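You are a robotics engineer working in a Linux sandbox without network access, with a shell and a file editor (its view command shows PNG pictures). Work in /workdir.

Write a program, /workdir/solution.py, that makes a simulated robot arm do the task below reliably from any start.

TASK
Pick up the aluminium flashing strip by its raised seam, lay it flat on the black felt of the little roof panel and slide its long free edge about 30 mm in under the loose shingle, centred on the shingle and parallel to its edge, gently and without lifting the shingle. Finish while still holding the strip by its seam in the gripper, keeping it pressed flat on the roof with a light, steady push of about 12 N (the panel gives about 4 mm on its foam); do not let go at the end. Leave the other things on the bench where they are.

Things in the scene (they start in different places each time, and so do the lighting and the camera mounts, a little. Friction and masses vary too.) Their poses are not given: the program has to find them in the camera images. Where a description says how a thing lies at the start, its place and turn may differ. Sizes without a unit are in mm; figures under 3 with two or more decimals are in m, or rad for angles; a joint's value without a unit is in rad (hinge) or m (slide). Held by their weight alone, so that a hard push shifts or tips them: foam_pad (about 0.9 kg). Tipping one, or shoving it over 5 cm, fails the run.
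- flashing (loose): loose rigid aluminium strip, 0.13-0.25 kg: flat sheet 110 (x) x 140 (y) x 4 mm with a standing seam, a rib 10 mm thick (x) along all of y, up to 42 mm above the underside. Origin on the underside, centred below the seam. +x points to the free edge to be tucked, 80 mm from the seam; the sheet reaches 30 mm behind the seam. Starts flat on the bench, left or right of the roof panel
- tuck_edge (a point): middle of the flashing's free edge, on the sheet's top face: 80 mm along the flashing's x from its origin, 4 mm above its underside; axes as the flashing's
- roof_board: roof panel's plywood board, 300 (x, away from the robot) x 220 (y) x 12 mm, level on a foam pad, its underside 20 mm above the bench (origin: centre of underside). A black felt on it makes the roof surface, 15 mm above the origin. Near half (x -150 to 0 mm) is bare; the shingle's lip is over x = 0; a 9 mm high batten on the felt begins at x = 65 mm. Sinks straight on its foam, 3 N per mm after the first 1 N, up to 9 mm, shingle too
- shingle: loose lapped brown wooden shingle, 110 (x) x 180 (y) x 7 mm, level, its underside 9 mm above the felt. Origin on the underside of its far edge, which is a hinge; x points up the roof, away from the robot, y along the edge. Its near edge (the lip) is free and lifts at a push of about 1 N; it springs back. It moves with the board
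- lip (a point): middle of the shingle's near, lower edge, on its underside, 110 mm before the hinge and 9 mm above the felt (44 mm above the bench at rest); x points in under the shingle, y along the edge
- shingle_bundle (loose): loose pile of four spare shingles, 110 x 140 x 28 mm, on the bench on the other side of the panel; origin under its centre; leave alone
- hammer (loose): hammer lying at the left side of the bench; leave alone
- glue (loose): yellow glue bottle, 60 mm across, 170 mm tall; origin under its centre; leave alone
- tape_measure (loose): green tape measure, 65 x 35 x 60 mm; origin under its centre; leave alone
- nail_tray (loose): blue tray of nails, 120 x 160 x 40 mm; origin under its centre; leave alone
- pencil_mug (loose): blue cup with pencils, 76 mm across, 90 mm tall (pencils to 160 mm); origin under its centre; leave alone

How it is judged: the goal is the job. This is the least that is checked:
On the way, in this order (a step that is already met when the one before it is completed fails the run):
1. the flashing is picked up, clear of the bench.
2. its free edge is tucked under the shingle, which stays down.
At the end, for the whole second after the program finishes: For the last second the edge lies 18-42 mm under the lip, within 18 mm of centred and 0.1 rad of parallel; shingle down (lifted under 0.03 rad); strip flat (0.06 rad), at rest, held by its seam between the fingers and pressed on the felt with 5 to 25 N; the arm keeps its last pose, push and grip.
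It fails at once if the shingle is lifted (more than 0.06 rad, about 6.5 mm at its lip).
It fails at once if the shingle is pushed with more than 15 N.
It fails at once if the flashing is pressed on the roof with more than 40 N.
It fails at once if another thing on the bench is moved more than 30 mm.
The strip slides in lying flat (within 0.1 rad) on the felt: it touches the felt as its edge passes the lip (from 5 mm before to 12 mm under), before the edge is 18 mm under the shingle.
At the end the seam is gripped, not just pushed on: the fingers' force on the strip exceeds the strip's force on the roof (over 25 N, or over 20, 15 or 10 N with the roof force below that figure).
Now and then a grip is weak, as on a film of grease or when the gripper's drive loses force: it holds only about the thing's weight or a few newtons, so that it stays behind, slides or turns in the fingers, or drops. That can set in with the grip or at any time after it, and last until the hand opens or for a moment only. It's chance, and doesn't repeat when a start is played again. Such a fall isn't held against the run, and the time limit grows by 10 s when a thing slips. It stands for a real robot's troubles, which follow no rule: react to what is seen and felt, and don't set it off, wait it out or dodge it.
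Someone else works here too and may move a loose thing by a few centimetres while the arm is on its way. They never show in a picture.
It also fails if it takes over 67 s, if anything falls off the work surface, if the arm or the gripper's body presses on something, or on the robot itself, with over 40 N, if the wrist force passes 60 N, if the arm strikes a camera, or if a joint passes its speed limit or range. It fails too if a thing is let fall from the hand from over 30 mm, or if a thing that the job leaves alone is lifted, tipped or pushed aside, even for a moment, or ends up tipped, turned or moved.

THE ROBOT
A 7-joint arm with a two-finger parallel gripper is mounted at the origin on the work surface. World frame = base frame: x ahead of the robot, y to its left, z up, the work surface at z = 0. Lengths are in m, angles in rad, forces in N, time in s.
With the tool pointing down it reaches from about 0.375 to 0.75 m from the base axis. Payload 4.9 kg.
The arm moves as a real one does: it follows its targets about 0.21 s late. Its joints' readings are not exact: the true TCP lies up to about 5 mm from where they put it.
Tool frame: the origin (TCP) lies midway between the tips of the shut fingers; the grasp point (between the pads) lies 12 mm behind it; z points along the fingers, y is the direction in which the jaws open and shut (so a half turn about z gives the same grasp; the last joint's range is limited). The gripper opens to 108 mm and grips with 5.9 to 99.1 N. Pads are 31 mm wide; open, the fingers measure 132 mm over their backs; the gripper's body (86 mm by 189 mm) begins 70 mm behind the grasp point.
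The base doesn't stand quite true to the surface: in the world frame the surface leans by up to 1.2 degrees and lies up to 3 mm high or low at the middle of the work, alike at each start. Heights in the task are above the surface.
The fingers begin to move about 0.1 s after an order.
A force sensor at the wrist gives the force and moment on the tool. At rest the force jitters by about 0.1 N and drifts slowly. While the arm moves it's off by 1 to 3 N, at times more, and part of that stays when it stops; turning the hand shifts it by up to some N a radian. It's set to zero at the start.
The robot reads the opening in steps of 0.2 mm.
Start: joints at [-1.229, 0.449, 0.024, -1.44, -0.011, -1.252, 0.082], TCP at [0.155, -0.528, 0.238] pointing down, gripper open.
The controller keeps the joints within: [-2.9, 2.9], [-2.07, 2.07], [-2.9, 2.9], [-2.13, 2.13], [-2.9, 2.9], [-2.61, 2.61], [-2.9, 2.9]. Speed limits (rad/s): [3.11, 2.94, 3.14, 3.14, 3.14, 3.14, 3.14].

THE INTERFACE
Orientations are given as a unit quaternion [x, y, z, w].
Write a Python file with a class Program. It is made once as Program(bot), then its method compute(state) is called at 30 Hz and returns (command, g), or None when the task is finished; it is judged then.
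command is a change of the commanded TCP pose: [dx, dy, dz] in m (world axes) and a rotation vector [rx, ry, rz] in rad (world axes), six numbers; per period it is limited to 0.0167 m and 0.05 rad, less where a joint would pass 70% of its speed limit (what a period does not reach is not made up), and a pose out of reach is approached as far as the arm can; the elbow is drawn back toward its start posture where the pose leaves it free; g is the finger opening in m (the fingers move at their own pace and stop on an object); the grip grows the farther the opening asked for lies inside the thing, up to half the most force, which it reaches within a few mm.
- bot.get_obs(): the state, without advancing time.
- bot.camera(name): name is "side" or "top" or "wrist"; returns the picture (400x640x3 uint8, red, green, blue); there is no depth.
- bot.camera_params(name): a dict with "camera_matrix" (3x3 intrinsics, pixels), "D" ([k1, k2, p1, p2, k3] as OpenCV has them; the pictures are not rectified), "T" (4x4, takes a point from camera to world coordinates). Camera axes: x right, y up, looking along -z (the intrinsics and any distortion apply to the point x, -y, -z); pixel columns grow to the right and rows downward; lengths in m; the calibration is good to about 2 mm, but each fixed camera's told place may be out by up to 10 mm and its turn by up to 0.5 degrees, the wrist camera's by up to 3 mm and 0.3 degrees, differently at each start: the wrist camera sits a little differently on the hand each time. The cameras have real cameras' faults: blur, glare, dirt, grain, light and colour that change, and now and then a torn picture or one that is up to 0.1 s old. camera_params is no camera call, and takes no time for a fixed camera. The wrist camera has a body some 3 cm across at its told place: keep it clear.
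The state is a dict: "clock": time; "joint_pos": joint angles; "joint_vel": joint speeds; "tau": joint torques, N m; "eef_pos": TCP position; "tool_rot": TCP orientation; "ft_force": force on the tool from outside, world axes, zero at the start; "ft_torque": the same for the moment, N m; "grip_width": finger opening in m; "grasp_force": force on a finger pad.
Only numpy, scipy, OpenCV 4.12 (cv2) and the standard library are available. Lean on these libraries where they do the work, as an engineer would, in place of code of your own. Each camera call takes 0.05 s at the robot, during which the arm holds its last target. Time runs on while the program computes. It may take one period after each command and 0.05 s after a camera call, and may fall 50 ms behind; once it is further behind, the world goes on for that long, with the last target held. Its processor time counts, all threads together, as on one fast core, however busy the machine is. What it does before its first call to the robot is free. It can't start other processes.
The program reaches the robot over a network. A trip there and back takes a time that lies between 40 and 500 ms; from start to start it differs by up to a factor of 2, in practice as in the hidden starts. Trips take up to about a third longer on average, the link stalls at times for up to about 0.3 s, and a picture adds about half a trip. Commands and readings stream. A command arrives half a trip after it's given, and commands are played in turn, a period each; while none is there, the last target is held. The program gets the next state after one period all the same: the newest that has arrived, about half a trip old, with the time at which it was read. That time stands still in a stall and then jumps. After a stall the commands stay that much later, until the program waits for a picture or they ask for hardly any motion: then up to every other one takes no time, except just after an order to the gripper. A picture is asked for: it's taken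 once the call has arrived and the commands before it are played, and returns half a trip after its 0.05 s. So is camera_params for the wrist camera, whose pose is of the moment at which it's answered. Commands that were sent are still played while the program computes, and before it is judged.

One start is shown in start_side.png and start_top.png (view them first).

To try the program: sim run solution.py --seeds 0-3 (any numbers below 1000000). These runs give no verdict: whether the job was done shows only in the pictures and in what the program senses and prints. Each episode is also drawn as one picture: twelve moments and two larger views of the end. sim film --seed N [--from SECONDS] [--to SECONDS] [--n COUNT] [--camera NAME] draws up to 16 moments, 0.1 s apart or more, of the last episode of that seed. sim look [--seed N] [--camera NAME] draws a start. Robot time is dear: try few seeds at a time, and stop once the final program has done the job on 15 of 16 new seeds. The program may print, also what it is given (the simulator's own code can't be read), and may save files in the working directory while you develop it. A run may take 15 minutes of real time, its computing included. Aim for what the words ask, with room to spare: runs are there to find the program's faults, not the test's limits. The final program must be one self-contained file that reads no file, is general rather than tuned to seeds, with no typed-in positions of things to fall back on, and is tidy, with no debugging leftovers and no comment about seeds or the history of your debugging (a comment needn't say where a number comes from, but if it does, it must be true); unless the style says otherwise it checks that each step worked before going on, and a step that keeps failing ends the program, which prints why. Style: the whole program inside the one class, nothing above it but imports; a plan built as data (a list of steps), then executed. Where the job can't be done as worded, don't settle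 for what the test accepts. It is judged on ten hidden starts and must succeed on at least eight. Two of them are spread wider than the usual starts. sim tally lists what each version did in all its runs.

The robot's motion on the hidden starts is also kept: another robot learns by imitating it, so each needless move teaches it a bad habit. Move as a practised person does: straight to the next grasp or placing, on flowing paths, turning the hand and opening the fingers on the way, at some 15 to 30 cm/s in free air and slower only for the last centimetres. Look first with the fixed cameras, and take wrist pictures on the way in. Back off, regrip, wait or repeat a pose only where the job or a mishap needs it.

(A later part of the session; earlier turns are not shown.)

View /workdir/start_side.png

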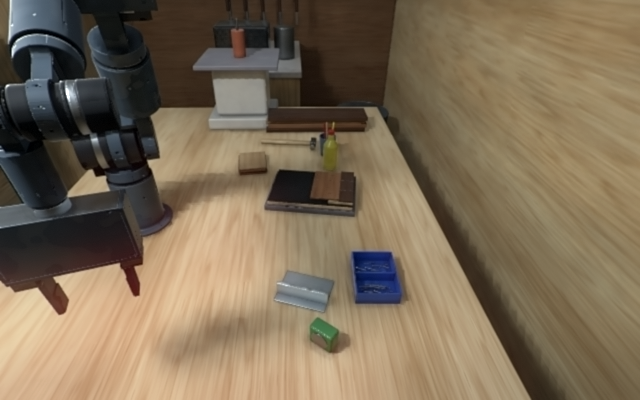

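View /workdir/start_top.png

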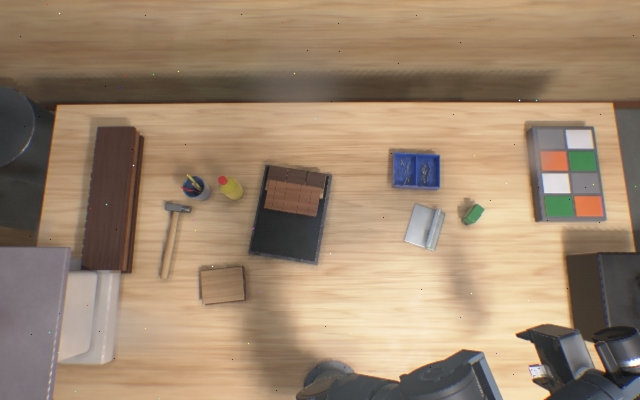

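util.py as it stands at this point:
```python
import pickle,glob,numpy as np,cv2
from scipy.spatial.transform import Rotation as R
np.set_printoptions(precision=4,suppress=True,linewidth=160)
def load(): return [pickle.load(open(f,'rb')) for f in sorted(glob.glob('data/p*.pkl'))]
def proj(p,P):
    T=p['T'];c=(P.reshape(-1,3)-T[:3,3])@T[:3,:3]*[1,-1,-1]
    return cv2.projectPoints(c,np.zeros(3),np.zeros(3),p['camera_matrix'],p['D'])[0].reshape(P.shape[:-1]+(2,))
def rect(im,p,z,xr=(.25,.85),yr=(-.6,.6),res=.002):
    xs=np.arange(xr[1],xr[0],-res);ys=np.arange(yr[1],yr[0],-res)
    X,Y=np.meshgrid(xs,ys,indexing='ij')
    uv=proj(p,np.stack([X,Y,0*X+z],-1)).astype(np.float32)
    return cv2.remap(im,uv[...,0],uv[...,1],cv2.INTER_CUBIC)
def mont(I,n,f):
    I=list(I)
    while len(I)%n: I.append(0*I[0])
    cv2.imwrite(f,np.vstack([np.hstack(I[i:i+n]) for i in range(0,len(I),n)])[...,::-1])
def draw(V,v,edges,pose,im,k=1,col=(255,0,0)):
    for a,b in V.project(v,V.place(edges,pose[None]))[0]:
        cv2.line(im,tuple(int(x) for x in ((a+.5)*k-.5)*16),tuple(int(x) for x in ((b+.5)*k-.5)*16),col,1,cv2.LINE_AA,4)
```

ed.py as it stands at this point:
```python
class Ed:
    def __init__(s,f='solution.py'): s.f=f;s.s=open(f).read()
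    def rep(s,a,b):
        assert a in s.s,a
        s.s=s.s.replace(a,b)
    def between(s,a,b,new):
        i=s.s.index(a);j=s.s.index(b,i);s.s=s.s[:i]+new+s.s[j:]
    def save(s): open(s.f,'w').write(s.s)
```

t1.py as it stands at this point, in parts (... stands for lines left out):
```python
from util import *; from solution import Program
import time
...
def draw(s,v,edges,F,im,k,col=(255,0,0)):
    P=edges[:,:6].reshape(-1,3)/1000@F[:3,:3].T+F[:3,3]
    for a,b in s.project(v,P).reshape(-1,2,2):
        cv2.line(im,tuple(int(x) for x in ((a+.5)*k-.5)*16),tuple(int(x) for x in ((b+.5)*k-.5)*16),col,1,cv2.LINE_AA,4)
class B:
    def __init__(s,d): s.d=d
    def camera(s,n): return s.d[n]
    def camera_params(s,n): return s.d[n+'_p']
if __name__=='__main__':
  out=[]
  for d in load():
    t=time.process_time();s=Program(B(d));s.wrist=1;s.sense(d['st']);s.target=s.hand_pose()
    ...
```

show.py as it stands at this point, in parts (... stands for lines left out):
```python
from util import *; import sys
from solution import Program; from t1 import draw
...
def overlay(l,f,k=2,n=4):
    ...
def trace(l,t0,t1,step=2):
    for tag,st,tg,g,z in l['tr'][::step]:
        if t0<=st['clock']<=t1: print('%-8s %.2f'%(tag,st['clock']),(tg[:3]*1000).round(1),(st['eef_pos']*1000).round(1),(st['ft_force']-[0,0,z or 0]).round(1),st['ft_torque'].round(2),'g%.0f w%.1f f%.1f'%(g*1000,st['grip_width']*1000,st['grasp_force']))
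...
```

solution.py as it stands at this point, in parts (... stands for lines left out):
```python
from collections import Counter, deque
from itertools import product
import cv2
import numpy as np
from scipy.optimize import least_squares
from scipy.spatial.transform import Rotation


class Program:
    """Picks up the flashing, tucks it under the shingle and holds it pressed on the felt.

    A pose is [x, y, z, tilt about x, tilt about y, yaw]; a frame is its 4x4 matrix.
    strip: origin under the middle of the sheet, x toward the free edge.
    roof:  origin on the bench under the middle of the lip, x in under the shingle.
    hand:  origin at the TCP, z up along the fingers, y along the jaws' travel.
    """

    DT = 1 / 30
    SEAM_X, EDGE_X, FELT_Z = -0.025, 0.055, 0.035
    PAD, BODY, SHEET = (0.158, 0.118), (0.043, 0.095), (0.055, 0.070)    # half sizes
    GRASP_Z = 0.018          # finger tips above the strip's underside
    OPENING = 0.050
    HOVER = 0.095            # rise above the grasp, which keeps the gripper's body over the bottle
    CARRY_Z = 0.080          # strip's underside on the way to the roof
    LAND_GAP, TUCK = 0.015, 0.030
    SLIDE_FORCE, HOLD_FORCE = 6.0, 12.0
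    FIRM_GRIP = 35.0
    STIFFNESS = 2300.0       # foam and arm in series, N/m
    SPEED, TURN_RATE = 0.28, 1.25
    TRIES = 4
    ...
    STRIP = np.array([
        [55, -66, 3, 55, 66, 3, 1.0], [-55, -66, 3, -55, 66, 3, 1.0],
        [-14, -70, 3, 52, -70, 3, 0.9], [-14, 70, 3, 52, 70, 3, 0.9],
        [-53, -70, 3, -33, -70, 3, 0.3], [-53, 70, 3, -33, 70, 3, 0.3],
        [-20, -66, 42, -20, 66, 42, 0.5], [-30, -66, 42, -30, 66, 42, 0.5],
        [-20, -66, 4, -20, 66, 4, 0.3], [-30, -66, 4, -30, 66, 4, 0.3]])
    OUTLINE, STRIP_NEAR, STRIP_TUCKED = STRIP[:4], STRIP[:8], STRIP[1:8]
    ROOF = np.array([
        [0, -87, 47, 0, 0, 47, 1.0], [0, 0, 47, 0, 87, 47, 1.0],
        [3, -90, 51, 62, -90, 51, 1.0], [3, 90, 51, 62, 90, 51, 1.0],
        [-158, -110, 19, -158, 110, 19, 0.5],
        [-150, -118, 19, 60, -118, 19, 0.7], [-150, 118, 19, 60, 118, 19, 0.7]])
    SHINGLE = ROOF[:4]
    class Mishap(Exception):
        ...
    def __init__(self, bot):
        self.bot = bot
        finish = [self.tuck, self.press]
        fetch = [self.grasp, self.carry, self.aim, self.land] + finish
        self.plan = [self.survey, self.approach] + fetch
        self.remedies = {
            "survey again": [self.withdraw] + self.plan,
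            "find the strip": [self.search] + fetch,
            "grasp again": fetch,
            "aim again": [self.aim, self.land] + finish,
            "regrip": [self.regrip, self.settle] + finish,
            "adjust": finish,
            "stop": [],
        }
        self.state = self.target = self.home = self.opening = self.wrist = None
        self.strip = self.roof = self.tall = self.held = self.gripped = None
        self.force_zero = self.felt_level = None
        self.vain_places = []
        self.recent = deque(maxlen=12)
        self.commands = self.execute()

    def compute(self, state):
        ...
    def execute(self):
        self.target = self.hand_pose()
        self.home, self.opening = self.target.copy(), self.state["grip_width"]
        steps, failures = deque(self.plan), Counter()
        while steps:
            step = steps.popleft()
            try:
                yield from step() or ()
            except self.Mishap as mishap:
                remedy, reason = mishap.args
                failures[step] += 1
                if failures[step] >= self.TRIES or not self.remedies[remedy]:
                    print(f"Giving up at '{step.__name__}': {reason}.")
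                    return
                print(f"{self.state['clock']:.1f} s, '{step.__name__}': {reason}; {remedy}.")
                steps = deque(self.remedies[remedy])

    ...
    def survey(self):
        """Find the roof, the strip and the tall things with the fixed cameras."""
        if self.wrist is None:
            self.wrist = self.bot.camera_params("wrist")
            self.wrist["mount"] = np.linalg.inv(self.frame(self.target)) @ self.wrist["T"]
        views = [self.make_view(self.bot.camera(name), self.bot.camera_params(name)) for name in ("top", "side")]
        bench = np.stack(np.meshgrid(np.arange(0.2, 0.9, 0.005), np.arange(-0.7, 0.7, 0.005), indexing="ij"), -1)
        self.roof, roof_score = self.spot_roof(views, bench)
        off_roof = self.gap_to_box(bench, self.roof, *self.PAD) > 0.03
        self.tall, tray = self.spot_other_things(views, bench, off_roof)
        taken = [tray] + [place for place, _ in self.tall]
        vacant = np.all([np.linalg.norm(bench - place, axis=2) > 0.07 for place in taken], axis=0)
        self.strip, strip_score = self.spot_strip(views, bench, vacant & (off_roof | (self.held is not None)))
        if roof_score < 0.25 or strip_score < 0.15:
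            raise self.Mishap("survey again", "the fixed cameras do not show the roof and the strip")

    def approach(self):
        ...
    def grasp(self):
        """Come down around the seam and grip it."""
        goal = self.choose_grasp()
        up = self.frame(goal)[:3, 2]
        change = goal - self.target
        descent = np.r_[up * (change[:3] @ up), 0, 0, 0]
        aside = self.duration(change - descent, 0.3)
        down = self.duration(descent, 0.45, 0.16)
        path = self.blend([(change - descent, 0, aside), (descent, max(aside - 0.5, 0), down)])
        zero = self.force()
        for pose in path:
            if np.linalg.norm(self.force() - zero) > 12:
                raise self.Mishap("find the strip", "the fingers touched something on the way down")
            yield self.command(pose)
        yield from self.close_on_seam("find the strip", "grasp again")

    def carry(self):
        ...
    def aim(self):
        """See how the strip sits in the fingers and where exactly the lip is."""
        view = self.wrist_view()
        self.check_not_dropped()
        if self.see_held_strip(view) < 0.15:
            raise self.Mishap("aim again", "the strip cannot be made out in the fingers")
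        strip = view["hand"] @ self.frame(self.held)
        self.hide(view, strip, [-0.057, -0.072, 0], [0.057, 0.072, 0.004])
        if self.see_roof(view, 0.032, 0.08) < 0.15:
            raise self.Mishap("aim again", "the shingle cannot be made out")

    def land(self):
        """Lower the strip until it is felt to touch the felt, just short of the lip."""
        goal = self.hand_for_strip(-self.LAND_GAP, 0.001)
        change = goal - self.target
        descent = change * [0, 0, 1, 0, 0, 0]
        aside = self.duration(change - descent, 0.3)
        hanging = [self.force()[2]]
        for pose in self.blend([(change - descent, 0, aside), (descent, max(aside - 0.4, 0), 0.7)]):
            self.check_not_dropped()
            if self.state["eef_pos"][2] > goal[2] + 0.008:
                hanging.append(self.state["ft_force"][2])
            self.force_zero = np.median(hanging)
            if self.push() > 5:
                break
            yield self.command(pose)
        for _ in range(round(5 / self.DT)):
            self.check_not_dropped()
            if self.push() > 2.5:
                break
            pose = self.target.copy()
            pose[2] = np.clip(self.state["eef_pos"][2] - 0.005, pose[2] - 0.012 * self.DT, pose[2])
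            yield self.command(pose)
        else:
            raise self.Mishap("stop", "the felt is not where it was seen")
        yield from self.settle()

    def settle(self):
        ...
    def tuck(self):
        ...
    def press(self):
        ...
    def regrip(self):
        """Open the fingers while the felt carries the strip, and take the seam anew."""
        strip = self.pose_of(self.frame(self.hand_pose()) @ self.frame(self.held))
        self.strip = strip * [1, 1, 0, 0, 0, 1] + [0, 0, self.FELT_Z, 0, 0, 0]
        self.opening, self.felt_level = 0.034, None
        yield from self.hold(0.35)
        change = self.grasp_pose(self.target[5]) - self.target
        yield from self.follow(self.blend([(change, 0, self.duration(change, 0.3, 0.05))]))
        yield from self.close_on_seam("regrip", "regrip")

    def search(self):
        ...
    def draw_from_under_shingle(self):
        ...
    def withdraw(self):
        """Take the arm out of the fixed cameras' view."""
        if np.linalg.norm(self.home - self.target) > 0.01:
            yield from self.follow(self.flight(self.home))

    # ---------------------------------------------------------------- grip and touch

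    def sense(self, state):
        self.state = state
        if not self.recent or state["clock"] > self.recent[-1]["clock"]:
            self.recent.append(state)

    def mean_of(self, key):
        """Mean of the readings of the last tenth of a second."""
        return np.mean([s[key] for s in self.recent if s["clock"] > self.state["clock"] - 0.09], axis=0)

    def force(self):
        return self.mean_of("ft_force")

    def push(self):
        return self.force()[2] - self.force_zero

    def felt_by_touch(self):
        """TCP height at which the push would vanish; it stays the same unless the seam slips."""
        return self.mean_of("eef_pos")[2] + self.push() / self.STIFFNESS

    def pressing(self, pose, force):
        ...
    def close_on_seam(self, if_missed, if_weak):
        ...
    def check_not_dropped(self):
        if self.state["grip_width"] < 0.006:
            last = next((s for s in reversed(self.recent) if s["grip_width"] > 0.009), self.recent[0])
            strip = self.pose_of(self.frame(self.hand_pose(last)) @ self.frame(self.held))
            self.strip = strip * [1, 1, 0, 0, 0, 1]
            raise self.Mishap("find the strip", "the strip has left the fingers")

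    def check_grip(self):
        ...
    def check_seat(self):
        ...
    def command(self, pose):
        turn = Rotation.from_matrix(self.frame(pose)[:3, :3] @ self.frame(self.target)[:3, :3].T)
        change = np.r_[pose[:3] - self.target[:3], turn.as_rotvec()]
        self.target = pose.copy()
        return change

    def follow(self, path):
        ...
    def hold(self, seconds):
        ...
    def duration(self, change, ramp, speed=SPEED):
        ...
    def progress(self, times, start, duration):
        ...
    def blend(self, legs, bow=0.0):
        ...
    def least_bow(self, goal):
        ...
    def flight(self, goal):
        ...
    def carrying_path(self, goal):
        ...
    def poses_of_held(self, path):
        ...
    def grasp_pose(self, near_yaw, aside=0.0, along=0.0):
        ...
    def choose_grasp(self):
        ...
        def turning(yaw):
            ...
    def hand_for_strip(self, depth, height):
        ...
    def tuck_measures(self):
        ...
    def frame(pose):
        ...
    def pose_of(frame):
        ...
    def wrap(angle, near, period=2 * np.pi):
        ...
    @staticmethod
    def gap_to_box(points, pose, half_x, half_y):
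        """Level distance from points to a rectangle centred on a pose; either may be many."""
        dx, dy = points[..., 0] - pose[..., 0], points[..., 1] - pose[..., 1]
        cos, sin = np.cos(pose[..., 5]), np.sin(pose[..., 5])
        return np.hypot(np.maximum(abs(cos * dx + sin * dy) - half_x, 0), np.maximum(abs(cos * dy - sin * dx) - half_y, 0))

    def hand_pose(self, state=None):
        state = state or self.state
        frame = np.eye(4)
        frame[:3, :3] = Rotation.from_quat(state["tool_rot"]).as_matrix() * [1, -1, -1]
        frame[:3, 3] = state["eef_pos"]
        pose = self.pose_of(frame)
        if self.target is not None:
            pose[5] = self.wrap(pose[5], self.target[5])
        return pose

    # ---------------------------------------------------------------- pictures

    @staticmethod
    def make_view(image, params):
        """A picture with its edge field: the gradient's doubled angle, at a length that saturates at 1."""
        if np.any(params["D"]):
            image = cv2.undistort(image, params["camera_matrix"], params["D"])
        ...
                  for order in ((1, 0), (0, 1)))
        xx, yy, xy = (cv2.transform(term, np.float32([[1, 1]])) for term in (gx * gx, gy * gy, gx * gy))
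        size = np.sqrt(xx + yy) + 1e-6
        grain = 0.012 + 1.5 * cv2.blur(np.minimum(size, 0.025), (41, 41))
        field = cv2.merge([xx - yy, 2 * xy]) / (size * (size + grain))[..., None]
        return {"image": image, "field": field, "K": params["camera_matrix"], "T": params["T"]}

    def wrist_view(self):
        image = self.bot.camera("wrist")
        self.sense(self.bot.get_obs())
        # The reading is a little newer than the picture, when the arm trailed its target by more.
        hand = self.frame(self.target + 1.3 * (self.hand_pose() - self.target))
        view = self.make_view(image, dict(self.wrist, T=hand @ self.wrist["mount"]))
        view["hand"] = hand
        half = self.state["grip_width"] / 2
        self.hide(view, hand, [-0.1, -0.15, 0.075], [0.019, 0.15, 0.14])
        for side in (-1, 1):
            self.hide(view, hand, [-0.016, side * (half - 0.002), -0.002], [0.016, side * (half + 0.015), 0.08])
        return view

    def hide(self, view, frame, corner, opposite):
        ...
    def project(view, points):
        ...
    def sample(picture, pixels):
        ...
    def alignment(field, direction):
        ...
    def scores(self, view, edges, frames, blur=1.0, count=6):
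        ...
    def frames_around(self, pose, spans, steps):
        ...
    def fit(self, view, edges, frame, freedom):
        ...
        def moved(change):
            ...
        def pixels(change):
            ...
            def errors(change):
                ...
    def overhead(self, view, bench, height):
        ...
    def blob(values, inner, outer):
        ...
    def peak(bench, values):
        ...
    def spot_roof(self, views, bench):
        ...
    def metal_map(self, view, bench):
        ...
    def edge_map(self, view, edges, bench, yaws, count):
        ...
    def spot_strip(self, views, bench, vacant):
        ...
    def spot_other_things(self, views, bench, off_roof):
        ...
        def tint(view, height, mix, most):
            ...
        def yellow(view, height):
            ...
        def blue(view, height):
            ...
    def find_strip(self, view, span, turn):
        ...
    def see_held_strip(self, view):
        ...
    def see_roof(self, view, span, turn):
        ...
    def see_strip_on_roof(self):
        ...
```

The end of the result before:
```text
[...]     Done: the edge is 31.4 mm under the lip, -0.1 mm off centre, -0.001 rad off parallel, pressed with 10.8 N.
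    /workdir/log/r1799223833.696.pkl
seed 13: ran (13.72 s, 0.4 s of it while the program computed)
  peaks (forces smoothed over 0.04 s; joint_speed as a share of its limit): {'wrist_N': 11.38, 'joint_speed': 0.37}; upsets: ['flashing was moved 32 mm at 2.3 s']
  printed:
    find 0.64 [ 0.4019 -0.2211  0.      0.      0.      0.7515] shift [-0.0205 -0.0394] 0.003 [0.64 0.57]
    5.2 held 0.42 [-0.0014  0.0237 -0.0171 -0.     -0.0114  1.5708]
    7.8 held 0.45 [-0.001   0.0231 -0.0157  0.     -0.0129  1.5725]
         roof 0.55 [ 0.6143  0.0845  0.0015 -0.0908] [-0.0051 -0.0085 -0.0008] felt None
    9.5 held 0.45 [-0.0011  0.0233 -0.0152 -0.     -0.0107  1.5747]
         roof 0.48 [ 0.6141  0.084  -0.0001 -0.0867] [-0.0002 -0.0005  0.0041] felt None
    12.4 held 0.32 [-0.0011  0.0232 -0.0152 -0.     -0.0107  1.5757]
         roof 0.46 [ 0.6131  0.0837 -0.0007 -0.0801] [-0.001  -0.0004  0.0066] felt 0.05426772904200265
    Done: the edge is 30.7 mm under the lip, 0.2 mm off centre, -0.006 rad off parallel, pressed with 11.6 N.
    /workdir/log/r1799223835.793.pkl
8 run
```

```bash
cd /workdir; cat > t4.py <<'E'
from util import *; from solution import Program
s=Program(None)
for n,t in (('731.172',2.8),('727.205',2.6),('827.154',5.2),('823.715',4.5),('835.793',2.3)):
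    l=pickle.load(open(glob.glob('log/r*'+n+'*')[0],'rb'));p=l['pics'][2]
    st=min((x[1] for x in l['tr']),key=lambda x:abs(x['clock']-t))
    d=st['eef_pos']-p['prior']['strip'][:3];print(t,'pic',p['st']['clock'],'dist xy %.3f z %.3f 3d %.3f'%(np.hypot(*d[:2]),d[2],np.linalg.norm(d)),'at pic',p['st']['eef_pos'][2])
A=[];b=[];A2=[];b2=[]
for f in sorted(glob.glob('log/r*.pkl')):
    l=pickle.load(open(f,'rb'))
    g=[p for p in l['pics'] if p['tag']=='grasp'];ld=[p for p in l['pics'] if p['tag']=='land']
    if not ld or not g: continue
    g=g[-1];ld=ld[0];F=g['fits'][-1][1]
    if F[2,3]>.02: continue
    z=[x[4] for x in l['tr'] if x[0]=='land'][-1]
    felt=ld['st']['eef_pos'][2]+(ld['st']['ft_force'][2]-z-1)/2300
    d=ld['st']['eef_pos']-g['st']['eef_pos']
    A.append([d[0],d[1],1]);b.append(felt-.035-g['st']['eef_pos'][2]);A2.append([F[0,3]-.5,F[1,3],1]);b2.append(F[2,3])
    print(np.array(A[-1]),'%.4f'%b[-1],np.array(A2[-1]),'%.4f'%b2[-1],F[:2,2])
for A_,b_ in((A,b),(A2,b2)):
    x=np.linalg.lstsq(np.array(A_),b_,rcond=None)[0];print(x,np.array(A_)@x-b_)
E
python3 t4.py
```

```text
2.8 pic 3.5 dist xy 0.089 z 0.179 3d 0.200 at pic 0.1154695977375336
2.6 pic 3.7417 dist xy 0.195 z 0.225 3d 0.298 at pic 0.11528700286072494
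5.2 pic 5.85 dist xy 0.061 z 0.171 3d 0.182 at pic 0.11574807676468071
4.5 pic 5.15 dist xy 0.090 z 0.170 3d 0.192 at pic 0.1148774830858057
2.3 pic 3.375 dist xy 0.208 z 0.221 3d 0.303 at pic 0.11511319366894798
[-0.0872  0.4437  1.    ] -0.0033 [ 0.0486 -0.3834  1.    ] 0.0044 [-0.0113 -0.0013]
[0.0062 0.2688 1.    ] -0.0035 [ 0.011  -0.2355  1.    ] 0.0026 [-0.001   0.0004]
[0.0056 0.3426 1.    ] -0.0011 [ 0.0119 -0.3866  1.    ] 0.0007 [-0.0052  0.0052]
[ 0.1282 -0.2331  1.    ] 0.0019 [-0.0897  0.212   1.    ] -0.0043 [ 0.0057 -0.0057]
[ 0.0443 -0.2414  1.    ] 0.0042 [-0.0787  0.2946  1.    ] -0.0031 [ 0.0019 -0.0018]
[-0.1588 -0.2592  1.    ] 0.0037 [0.1243 0.2786 1.    ] -0.0001 [-0.0032 -0.0004]
[0.0252 0.3405 1.    ] -0.0009 [-0.0689 -0.368   1.    ] 0.0020 [-0.0039 -0.0031]
[-0.1469 -0.4016  1.    ] 0.0047 [0.0307 0.3917 1.    ] -0.0024 [ 0.0007 -0.0056]
[-0.0506  0.3058  1.    ] -0.0012 [ 0.015  -0.2052  1.    ] 0.0013 [-0.0065 -0.002 ]
[0.0372 0.2309 1.    ] -0.0008 [-0.0677 -0.2841  1.    ] 0.0043 [0.0011 0.0022]
[-0.0173 -0.5005  1.    ] 0.0078 [-0.1138  0.4181  1.    ] -0.0039 [ 0.0073 -0.0025]
[0.1381 0.33   1.    ] 0.0003 [-0.1001 -0.2211  1.    ] 0.0015 [-0.0084  0.0091]
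[ 0.002  -0.0095  0.0015] [ 0.0004  0.0024 -0.0007  0.0021 -0.0003 -0.0001 -0.0008  0.0003 -0.0003  0.0002 -0.0016 -0.0017]
[ 0.0104 -0.0079  0.0002] [-0.0007 -0.0004  0.0026  0.0019  0.0002 -0.0007  0.0003 -0.0002  0.0007 -0.0026 -0.0004 -0.0007]
```

```bash
cd /workdir; python3 - <<'E'
from ed import Ed
e=Ed()
e.rep("    A pose is [x, y, z, tilt about x, tilt about y, yaw]; a frame is its 4x4 matrix.\n","    A pose is [x, y, z, tilt about x, tilt about y, yaw]; a frame is its 4x4 matrix.\n    bench: the base frame laid true to the work surface; poses are kept in it.\n")
e.rep("    SEAM_X,","    BENCH = (0, 0, -0.003, -0.009, -0.006, 0)    # in the base frame; measured by touch and wrist camera\n    SEAM_X,")
e.rep("        self.bot = bot\n","        self.bot = bot\n        self.to_bench = np.linalg.inv(self.frame(self.BENCH))\n")
e.rep('np.linalg.inv(self.frame(self.target)) @ self.wrist["T"]','np.linalg.inv(self.frame(self.target)) @ self.to_bench @ self.wrist["T"]')
e.rep('''views = [self.make_view(self.bot.camera(name), self.bot.camera_params(name)) for name in ("top", "side")]''','''views = [self.fixed_view("top"), self.fixed_view("side")]''')
e.rep('''    def wrist_view(self):''','''    def fixed_view(self, name):
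        params = self.bot.camera_params(name)
        return self.make_view(self.bot.camera(name), dict(params, T=self.to_bench @ params["T"]))

    def wrist_view(self):''')
e.between("    def sense(self","    def mean_of",'''    def sense(self, state):
        hand = np.eye(4)
        hand[:3, :3] = Rotation.from_quat(state["tool_rot"]).as_matrix() * [1, -1, -1]
        hand[:3, 3] = state["eef_pos"]
        pose = self.pose_of(self.to_bench @ hand)
        if self.target is not None:
            pose[5] = self.wrap(pose[5], self.target[5])
        self.state = dict(state, hand=pose)
        if not self.recent or state["clock"] > self.recent[-1]["clock"]:
            self.recent.append(self.state)

''')
e.between("    def hand_pose(self","    # ---------------------------------------------------------------- pictures","")
e.rep("self.target = self.hand_pose()\n",'self.target = self.state["hand"].copy()\n')
e.rep("self.hand_pose(last)",'last["hand"]');e.rep("self.hand_pose()",'self.state["hand"]')
e.rep('self.state["eef_pos"]','self.state["hand"]');e.rep('mean_of("eef_pos")','mean_of("hand")')
e.rep("        change = np.r_[pose[:3] - self.target[:3], turn.as_rotvec()]\n        self.target = pose.copy()\n        return change","        change = np.array([pose[:3] - self.target[:3], turn.as_rotvec()])\n        self.target = pose.copy()\n        return (change @ self.to_bench[:3, :3]).ravel()")
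e.rep("HOVER = 0.095 ","HOVER = 0.080 ");e.rep("max(aside - 0.5, 0), down","max(aside - 0.4, 0), down")
e.rep("-self.LAND_GAP, 0.001)","-self.LAND_GAP, 0.002)")
e.rep('''        if self.see_roof(view, 0.032, 0.08) < 0.15:
            raise self.Mishap("aim again", "the shingle cannot be made out")
''','''        yaw = self.roof[5]
        if self.see_roof(view, 0.032, 0.08) < 0.15:
            raise self.Mishap("aim again", "the shingle cannot be made out")
        self.roof[5] = yaw    # the hand was still turning, so the top camera's yaw is the better one
''')
e.save()
E
sed -i 's/s.target=s.hand_pose()/s.target=s.state["hand"]/' t1.py
cat > drop.py <<'E'
    def inject(s, r, st):
        if s.tag == 'carry' and not hasattr(s, 't0'):
            if not hasattr(s, 'thr'): s.thr = [0.09, 0.06, 0.03, 0.0, -0.04, 0.045][int(s.roof[0] * 1e6) % 6]
            p = s.poses_of_held(s.target[None])[0]
            if s.gap_to_box(p, s.roof, .158 - .06, .118 - .06) - .06 < s.thr - .03 and s.target[2] > .09:
                s.t0 = 0; print('DROP', s.thr, st['clock'])
        if hasattr(s, 't0') and s.t0 < 4:
            s.t0 += 1; return r[0], .012
        return r
E
cat solution.py devtail.py drop.py > dev.py; sim run dev.py --seeds 14-19
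```

```text
seed 14: ran (21.21 s, 0.76 s of it while the program computed)
  peaks (forces smoothed over 0.04 s; joint_speed as a share of its limit): {'wrist_N': 10.77, 'joint_speed': 0.63}
  printed:
    find 0.57 [ 0.5796  0.3731  0.      0.      0.     -1.7749] shift [ 0.0076 -0.0049] 0.004 [0.57 0.47]
    7.0 held 0.36 [-0.0015 -0.0254 -0.0192  0.     -0.0028 -1.5712]
    DROP 0.03 8.9917
    9.4 s, 'carry': the strip has left the fingers; find the strip.
    find 0.50 [ 0.5008  0.0387  0.0266 -0.2801 -0.0054 -0.4159] shift [0.0025 0.0209] -0.073 [0.44 0.41 0.5  0.46 0.47 0.48 0.43 0.31]
    12.9 held 0.26 [ 0.0009 -0.0271 -0.0163  0.      0.0135 -1.576 ]
    13.0 s, 'carry': the grip went weak before the strip was up; grasp again.
    14.1 held 0.35 [ 0.0038 -0.0291 -0.0109  0.      0.0134 -1.5742]
    15.9 held 0.41 [ 0.0041 -0.026  -0.015   0.      0.0182 -1.5728]
         roof 0.50 [ 0.5504 -0.0918 -0.0004  0.1554] [ 0.007  -0.0108  0.0231] felt None
    17.5 held 0.43 [ 0.0041 -0.0258 -0.0152  0.      0.0193 -1.5727]
         roof 0.49 [ 0.5504 -0.0932 -0.0013  0.1507] [-0.     -0.0013  0.0184] felt None
    19.9 held 0.31 [ 0.0041 -0.0258 -0.0152  0.      0.0193 -1.5738]
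         roof 0.49 [ 0.5495 -0.0932 -0.0015  0.1508] [-0.0008 -0.      0.0001] felt 0.05309923665949788
    Done: the edge is 30.3 mm under the lip, 0.0 mm off centre, -0.001 rad off parallel, pressed with 11.2 N.
    /workdir/log/r1799223908.269.pkl
seed 15: ran (19.52 s, 0.78 s of it while the program computed)
  peaks (forces smoothed over 0.04 s; joint_speed as a share of its limit): {'wrist_N': 11.36, 'joint_speed': 0.4}
  printed:
    find 0.62 [ 0.4553  0.2896  0.      0.      0.     -0.6036] shift [0.0026 0.0027] -0.005 [0.62 0.5 ]
    6.5 held 0.39 [ 0.0001 -0.0229 -0.0183 -0.      0.0033 -1.5725]
    DROP 0.09 7.775
    8.4 s, 'carry': the strip has left the fingers; find the strip.
    find 0.60 [ 0.4762  0.1075  0.0185 -0.2454  0.0574 -0.4007] shift [-0.0011  0.0112] -0.018 [0.59 0.4  0.6  0.45 0.54 0.45 0.43 0.37]
    12.4 held 0.39 [ 0.0015 -0.023  -0.0177 -0.      0.009  -1.572 ]
    14.3 held 0.38 [ 0.0021 -0.0225 -0.0161  0.      0.0127 -1.5752]
         roof 0.50 [ 0.579  -0.0881  0.0005 -0.1737] [ 0.0044 -0.0024  0.0225] felt None
    15.8 held 0.39 [ 0.002  -0.0224 -0.0151  0.      0.0152 -1.5763]
         roof 0.46 [ 0.5776 -0.0887  0.0026 -0.1819] [-0.0014 -0.0006  0.0142] felt None
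    18.2 held 0.27 [ 0.0021 -0.0225 -0.0151  0.      0.0152 -1.5771]
         roof 0.42 [ 0.5773 -0.0891  0.0016 -0.1758] [-0.0003 -0.0004  0.0061] felt 0.05581921814036321
    Done: the edge is 30.0 mm under the lip, 0.5 mm off centre, -0.006 rad off parallel, pressed with 11.0 N.
    /workdir/log/r1799223903.656.pkl
seed 16: stopped at 9.36 s: the force at the wrist passed 60 N (9.36 s, 0.78 s of it while the program computed)
  peaks (forces smoothed over 0.04 s; joint_speed as a share of its limit): {'wrist_N': 64.61, 'joint_speed': 0.45}; upsets: ['flashing was moved 20 mm at 2.5 s']
  printed:
    find 0.61 [ 0.5679 -0.1873  0.      0.      0.      1.2675] shift [0.032 0.   ] 0.001 [0.61 0.47]
    5.2 held 0.39 [-0.0005  0.0252 -0.0181 -0.     -0.0134  1.5684]
    DROP 0.09 6.0333
    6.5 s, 'carry': the strip has left the fingers; find the strip.
    find 0.57 [ 0.5509 -0.1226  0.0165 -0.3877  0.2693 -2.1767] shift [ 0.0162 -0.005 ] -3.075 [0.57 0.41 0.53 0.57 0.53 0.46 0.45 0.43]
    9.3 s, 'grasp': the fingers touched something on the way down; find the strip.
seed 17: ran (15.37 s, 0.33 s of it while the program computed)
  peaks (forces smoothed over 0.04 s; joint_speed as a share of its limit): {'wrist_N': 11.27, 'joint_speed': 0.18}
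  printed:
    find 0.66 [0.5003 0.3037 0.     0.     0.     1.001 ] shift [ 0.0195 -0.0037] 0.004 [0.66 0.51]
    7.0 held 0.42 [-0.0004  0.0258 -0.0182  0.      0.0009  1.5694]
    9.6 held 0.44 [ 0.0001  0.0257 -0.0171 -0.     -0.0018  1.5647]
         roof 0.54 [ 0.5091 -0.0787  0.0003 -0.0472] [ 0.0178 -0.0133  0.0019] felt None
    11.4 held 0.47 [ 0.0002  0.0256 -0.0158  0.      0.0007  1.5672]
         roof 0.46 [ 0.5089 -0.0771 -0.0004 -0.0434] [-0.0002  0.0016  0.0058] felt None
    14.0 held 0.33 [ 0.0003  0.0254 -0.0158  0.      0.0007  1.567 ]
         roof 0.45 [ 0.5092 -0.077  -0.0006 -0.0443] [ 0.0004  0.0001 -0.0009] felt 0.05491181469952563
    Done: the edge is 29.4 mm under the lip, -0.2 mm off centre, 0.001 rad off parallel, pressed with 12.0 N.
    /workdir/log/r1799223900.579.pkl
seed 18: ran (15.33 s, 0.33 s of it while the program computed)
  peaks (forces smoothed over 0.04 s; joint_speed as a share of its limit): {'wrist_N': 11.79, 'joint_speed': 0.66}; upsets: ['flashing was moved 35 mm at 4.6 s']
  printed:
    find 0.46 [ 0.4778  0.3896  0.      0.      0.     -2.1453] shift [0.0316 0.0191] 0.009 [0.46 0.39]
    7.1 held 0.33 [-0.0001 -0.0248 -0.0176 -0.      0.0075 -1.5794]
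    10.0 held 0.42 [ 0.0001 -0.0251 -0.0166 -0.      0.0052 -1.577 ]
         roof 0.44 [ 0.4835 -0.0592  0.0012 -0.1612] [ 0.0049 -0.0078  0.0074] felt None
    11.6 held 0.44 [ 0.0001 -0.0252 -0.0161 -0.      0.0061 -1.5754]
         roof 0.43 [ 0.482  -0.0592  0.0005 -0.1631] [-0.0015  0.0001  0.0055] felt None
    14.0 held 0.31 [-0.0001 -0.0253 -0.0161 -0.      0.0061 -1.5767]
         roof 0.43 [ 0.4826 -0.0596  0.0004 -0.1685] [ 0.0006 -0.0004 -0.0054] felt 0.05576752804313944
    Done: the edge is 28.8 mm under the lip, 0.1 mm off centre, 0.004 rad off parallel, pressed with 10.9 N.
    /workdir/log/r1799223907.131.pkl
seed 19: ran (29.14 s, 1.2 s of it while the program computed)
  peaks (forces smoothed over 0.04 s; joint_speed as a share of its limit): {'wrist_N': 23.01, 'joint_speed': 0.57}
  printed:
    find 0.66 [ 0.5622  0.3062  0.      0.      0.     -2.4069] shift [ 0.0026 -0.0043] -0.001 [0.66 0.55]
    7.5 held 0.38 [-0.0008 -0.0237 -0.0194 -0.      0.0031 -1.5732]
    DROP 0.0 9.3667
    9.9 s, 'carry': the strip has left the fingers; find the strip.
    find 0.49 [ 0.5363  0.0407  0.026  -0.5444 -0.1082 -0.8669] shift [0.003  0.0135] -0.125 [0.4  0.39 0.49 0.42 0.46 0.45 0.42 0.43]
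    13.7 s, 'grasp': the fingers did not close on the seam; find the strip.
    find 0.46 [ 0.5149  0.044   0.035   0.      0.     -1.2445] shift [-0.0213  0.0033] -0.378 [0.37 0.44 0.46 0.37 0.46 0.37 0.39 0.39]
    17.8 held 0.39 [-0.0014 -0.0242 -0.0191 -0.      0.0044 -1.5751]
    20.0 held 0.41 [-0.0015 -0.0238 -0.02    0.      0.0086 -1.578 ]
         roof 0.49 [ 0.601  -0.0784 -0.0001 -0.1659] [-0.0022 -0.0129  0.0081] felt None
    22.1 held 0.41 [-0.0015 -0.0239 -0.0194  0.      0.0118 -1.5792]
         roof 0.47 [ 0.6019 -0.0799 -0.0026 -0.1652] [ 0.0009 -0.0015  0.0088] felt None
    27.8 held 0.28 [-0.0017 -0.0238 -0.0194  0.      0.0118 -1.5808]
         roof 0.46 [ 0.5999 -0.079  -0.0024 -0.1825] [-0.002   0.0009 -0.0172] felt 0.05584321736588652
    Done: the edge is 31.7 mm under the lip, -0.4 mm off centre, 0.016 rad off parallel, pressed with 9.9 N.
    /workdir/log/r1799223916.855.pkl
seed 14 drawn, picture: /workdir/pics/film_45_14.png
seed 15 drawn, picture: /workdir/pics/film_45_15.png
seed 16 drawn, picture: /workdir/pics/film_45_16.png
seed 17 drawn, picture: /workdir/pics/film_45_17.png
seed 18 drawn, picture: /workdir/pics/film_45_18.png
seed 19 drawn, picture: /workdir/pics/film_45_19.png
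6 run
```

```bash
cd /workdir; sed -i "s/st\['eef_pos'\]\*1000/st['eef_pos']*1000/" show.py; ls log | tail -7; python3 show.py 908.269 w0.png; python3 show.py 916.855 w1.png;  python3 show.py 916.855 22 29 6
```

View /workdir/w0.png

View /workdir/w1.png

View /workdir/pics/film_45_16.png

```text
r1799223834.276.pkl
r1799223835.793.pkl
r1799223900.579.pkl
r1799223903.656.pkl
r1799223907.131.pkl
r1799223908.269.pkl
r1799223916.855.pkl
[('approach', 0.0), ('grasp', 5.2), ('carry', 6.8), ('search', 9.4), ('grasp', 10.4), ('carry', 12.7), ('grasp', 13.0), ('carry', 13.9), ('land', 15.7), ('tuck', 17.3), ('press', 18.9)]
[('approach', 0.0), ('grasp', 5.0), ('carry', 7.2), ('search', 9.9), ('grasp', 10.9), ('search', 13.4), ('grasp', 15.1), ('carry', 17.6), ('land', 19.7), ('tuck', 21.8), ('press', 23.5)]
[('approach', 0.0), ('grasp', 5.0), ('carry', 7.2), ('search', 9.9), ('grasp', 10.9), ('search', 13.4), ('grasp', 15.1), ('carry', 17.6), ('land', 19.7), ('tuck', 21.8), ('press', 23.5)]
tuck     22.23 [510.2 -62.   53.2] [508.3 -61.2  53.2] [-3.1  1.3  7.2] [ 0.18  0.43 -0.01] g0 w9.9 f49.3
tuck     22.43 [517.2 -63.4  53.1] [508.4 -61.3  53.7] [-4.2  1.3  6.1] [ 0.22  0.6  -0.  ] g0 w9.9 f49.3
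tuck     22.62 [526.4 -65.2  53.1] [511.4 -61.9  54.6] [-2.7  0.8  4.5] [ 0.02  0.39 -0.04] g0 w9.9 f49.3
tuck     22.83 [535.7 -67.   53.2] [518.4 -62.9  54.4] [-3.3  0.9  4.8] [-0.    0.49 -0.05] g0 w9.9 f49.3
tuck     23.03 [545.  -68.8  53.3] [527.3 -64.6  54.3] [-3.5  0.7  5.2] [ 0.07  0.46 -0.03] g0 w9.9 f49.3
tuck     23.23 [552.2 -70.2  53.3] [536.4 -66.8  54.6] [-3.   0.5  5. ] [ 0.05  0.4  -0.03] g0 w9.9 f49.3
tuck     23.43 [553.9 -70.6  53.3] [545.  -68.6  54.7] [-2.5  1.   5.2] [-0.02  0.39 -0.06] g0 w9.9 f49.3
press    23.63 [553.9 -70.6  51.4] [551.4 -69.6  54.7] [-2.9 -0.   5. ] [-0.09  0.42 -0.07] g0 w9.9 f49.3
press    23.82 [553.9 -70.6  50.8] [553.4 -70.1  54.5] [-3.4  1.6  5.7] [0.26 0.44 0.02] g0 w9.9 f49.3
press    24.03 [553.9 -70.6  51. ] [553.4 -70.2  53.3] [-3.7  2.3  9.2] [0.36 0.52 0.02] g0 w9.9 f49.3
press    24.23 [553.9 -70.6  51. ] [553.4 -70.2  52.9] [-4.2  2.5 10. ] [0.38 0.61 0.03] g0 w9.9 f49.3
press    24.43 [553.9 -70.6  51. ] [553.4 -70.2  52.9] [-4.7  2.7 10. ] [0.4  0.75 0.03] g0 w9.9 f49.3
press    24.63 [553.9 -70.6  51. ] [553.4 -70.2  52.9] [-5.4  2.5 10. ] [0.41 0.83 0.03] g0 w9.9 f49.3
press    24.83 [553.9 -70.6  51. ] [553.4 -70.2  52.9] [-5.3  2.4 10. ] [0.41 0.89 0.03] g0 w9.9 f49.3
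press    25.03 [553.9 -70.6  51.1] [553.4 -70.2  52.9] [-5.4  2.6 10.2] [0.4  0.88 0.04] g0 w9.9 f49.3
press    25.23 [553.9 -70.6  51. ] [553.4 -70.2  52.9] [-5.3  2.6 10.2] [0.4  0.89 0.03] g0 w9.9 f49.3
press    25.43 [553.9 -70.6  51. ] [553.4 -70.2  52.9] [-5.2  2.6  9.9] [0.4  0.87 0.03] g0 w9.9 f49.3
press    25.63 [553.9 -70.6  51. ] [553.4 -70.2  52.9] [-5.4  2.5  9.8] [0.39 0.88 0.02] g0 w9.9 f49.3
press    25.83 [553.9 -70.6  51.1] [553.4 -70.2  52.9] [-5.3  2.4  9.9] [0.38 0.89 0.04] g0 w9.9 f49.3
press    26.02 [553.9 -70.6  51. ] [553.4 -70.2  52.9] [-5.1  2.4 10. ] [0.39 0.88 0.02] g0 w9.9 f49.3
press    26.23 [553.9 -70.6  51. ] [553.4 -70.2  52.9] [-5.5  2.7  9.9] [0.39 0.88 0.03] g0 w9.9 f49.3
press    26.43 [553.9 -70.6  51. ] [553.4 -70.2  52.9] [-5.3  2.6  9.8] [0.38 0.88 0.03] g0 w9.9 f49.3
press    26.63 [553.9 -70.6  51. ] [553.4 -70.2  52.9] [-5.2  2.4 10. ] [0.39 0.88 0.03] g0 w9.9 f49.3
press    26.82 [553.9 -70.6  51. ] [553.4 -70.2  52.9] [-5.3  2.3 10. ] [0.37 0.88 0.03] g0 w9.9 f49.3
press    27.03 [553.9 -70.6  51.1] [553.4 -70.2  52.9] [-5.1  2.6  9.9] [0.38 0.89 0.03] g0 w9.9 f49.3
press    27.23 [553.9 -70.6  51.1] [553.4 -70.2  52.9] [-5.3  2.5 10.3] [0.38 0.88 0.03] g0 w9.9 f49.3
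press    27.43 [553.9 -70.6  51.1] [553.4 -70.2  52.9] [-5.   2.3  9.9] [0.38 0.88 0.03] g0 w9.9 f49.3
```

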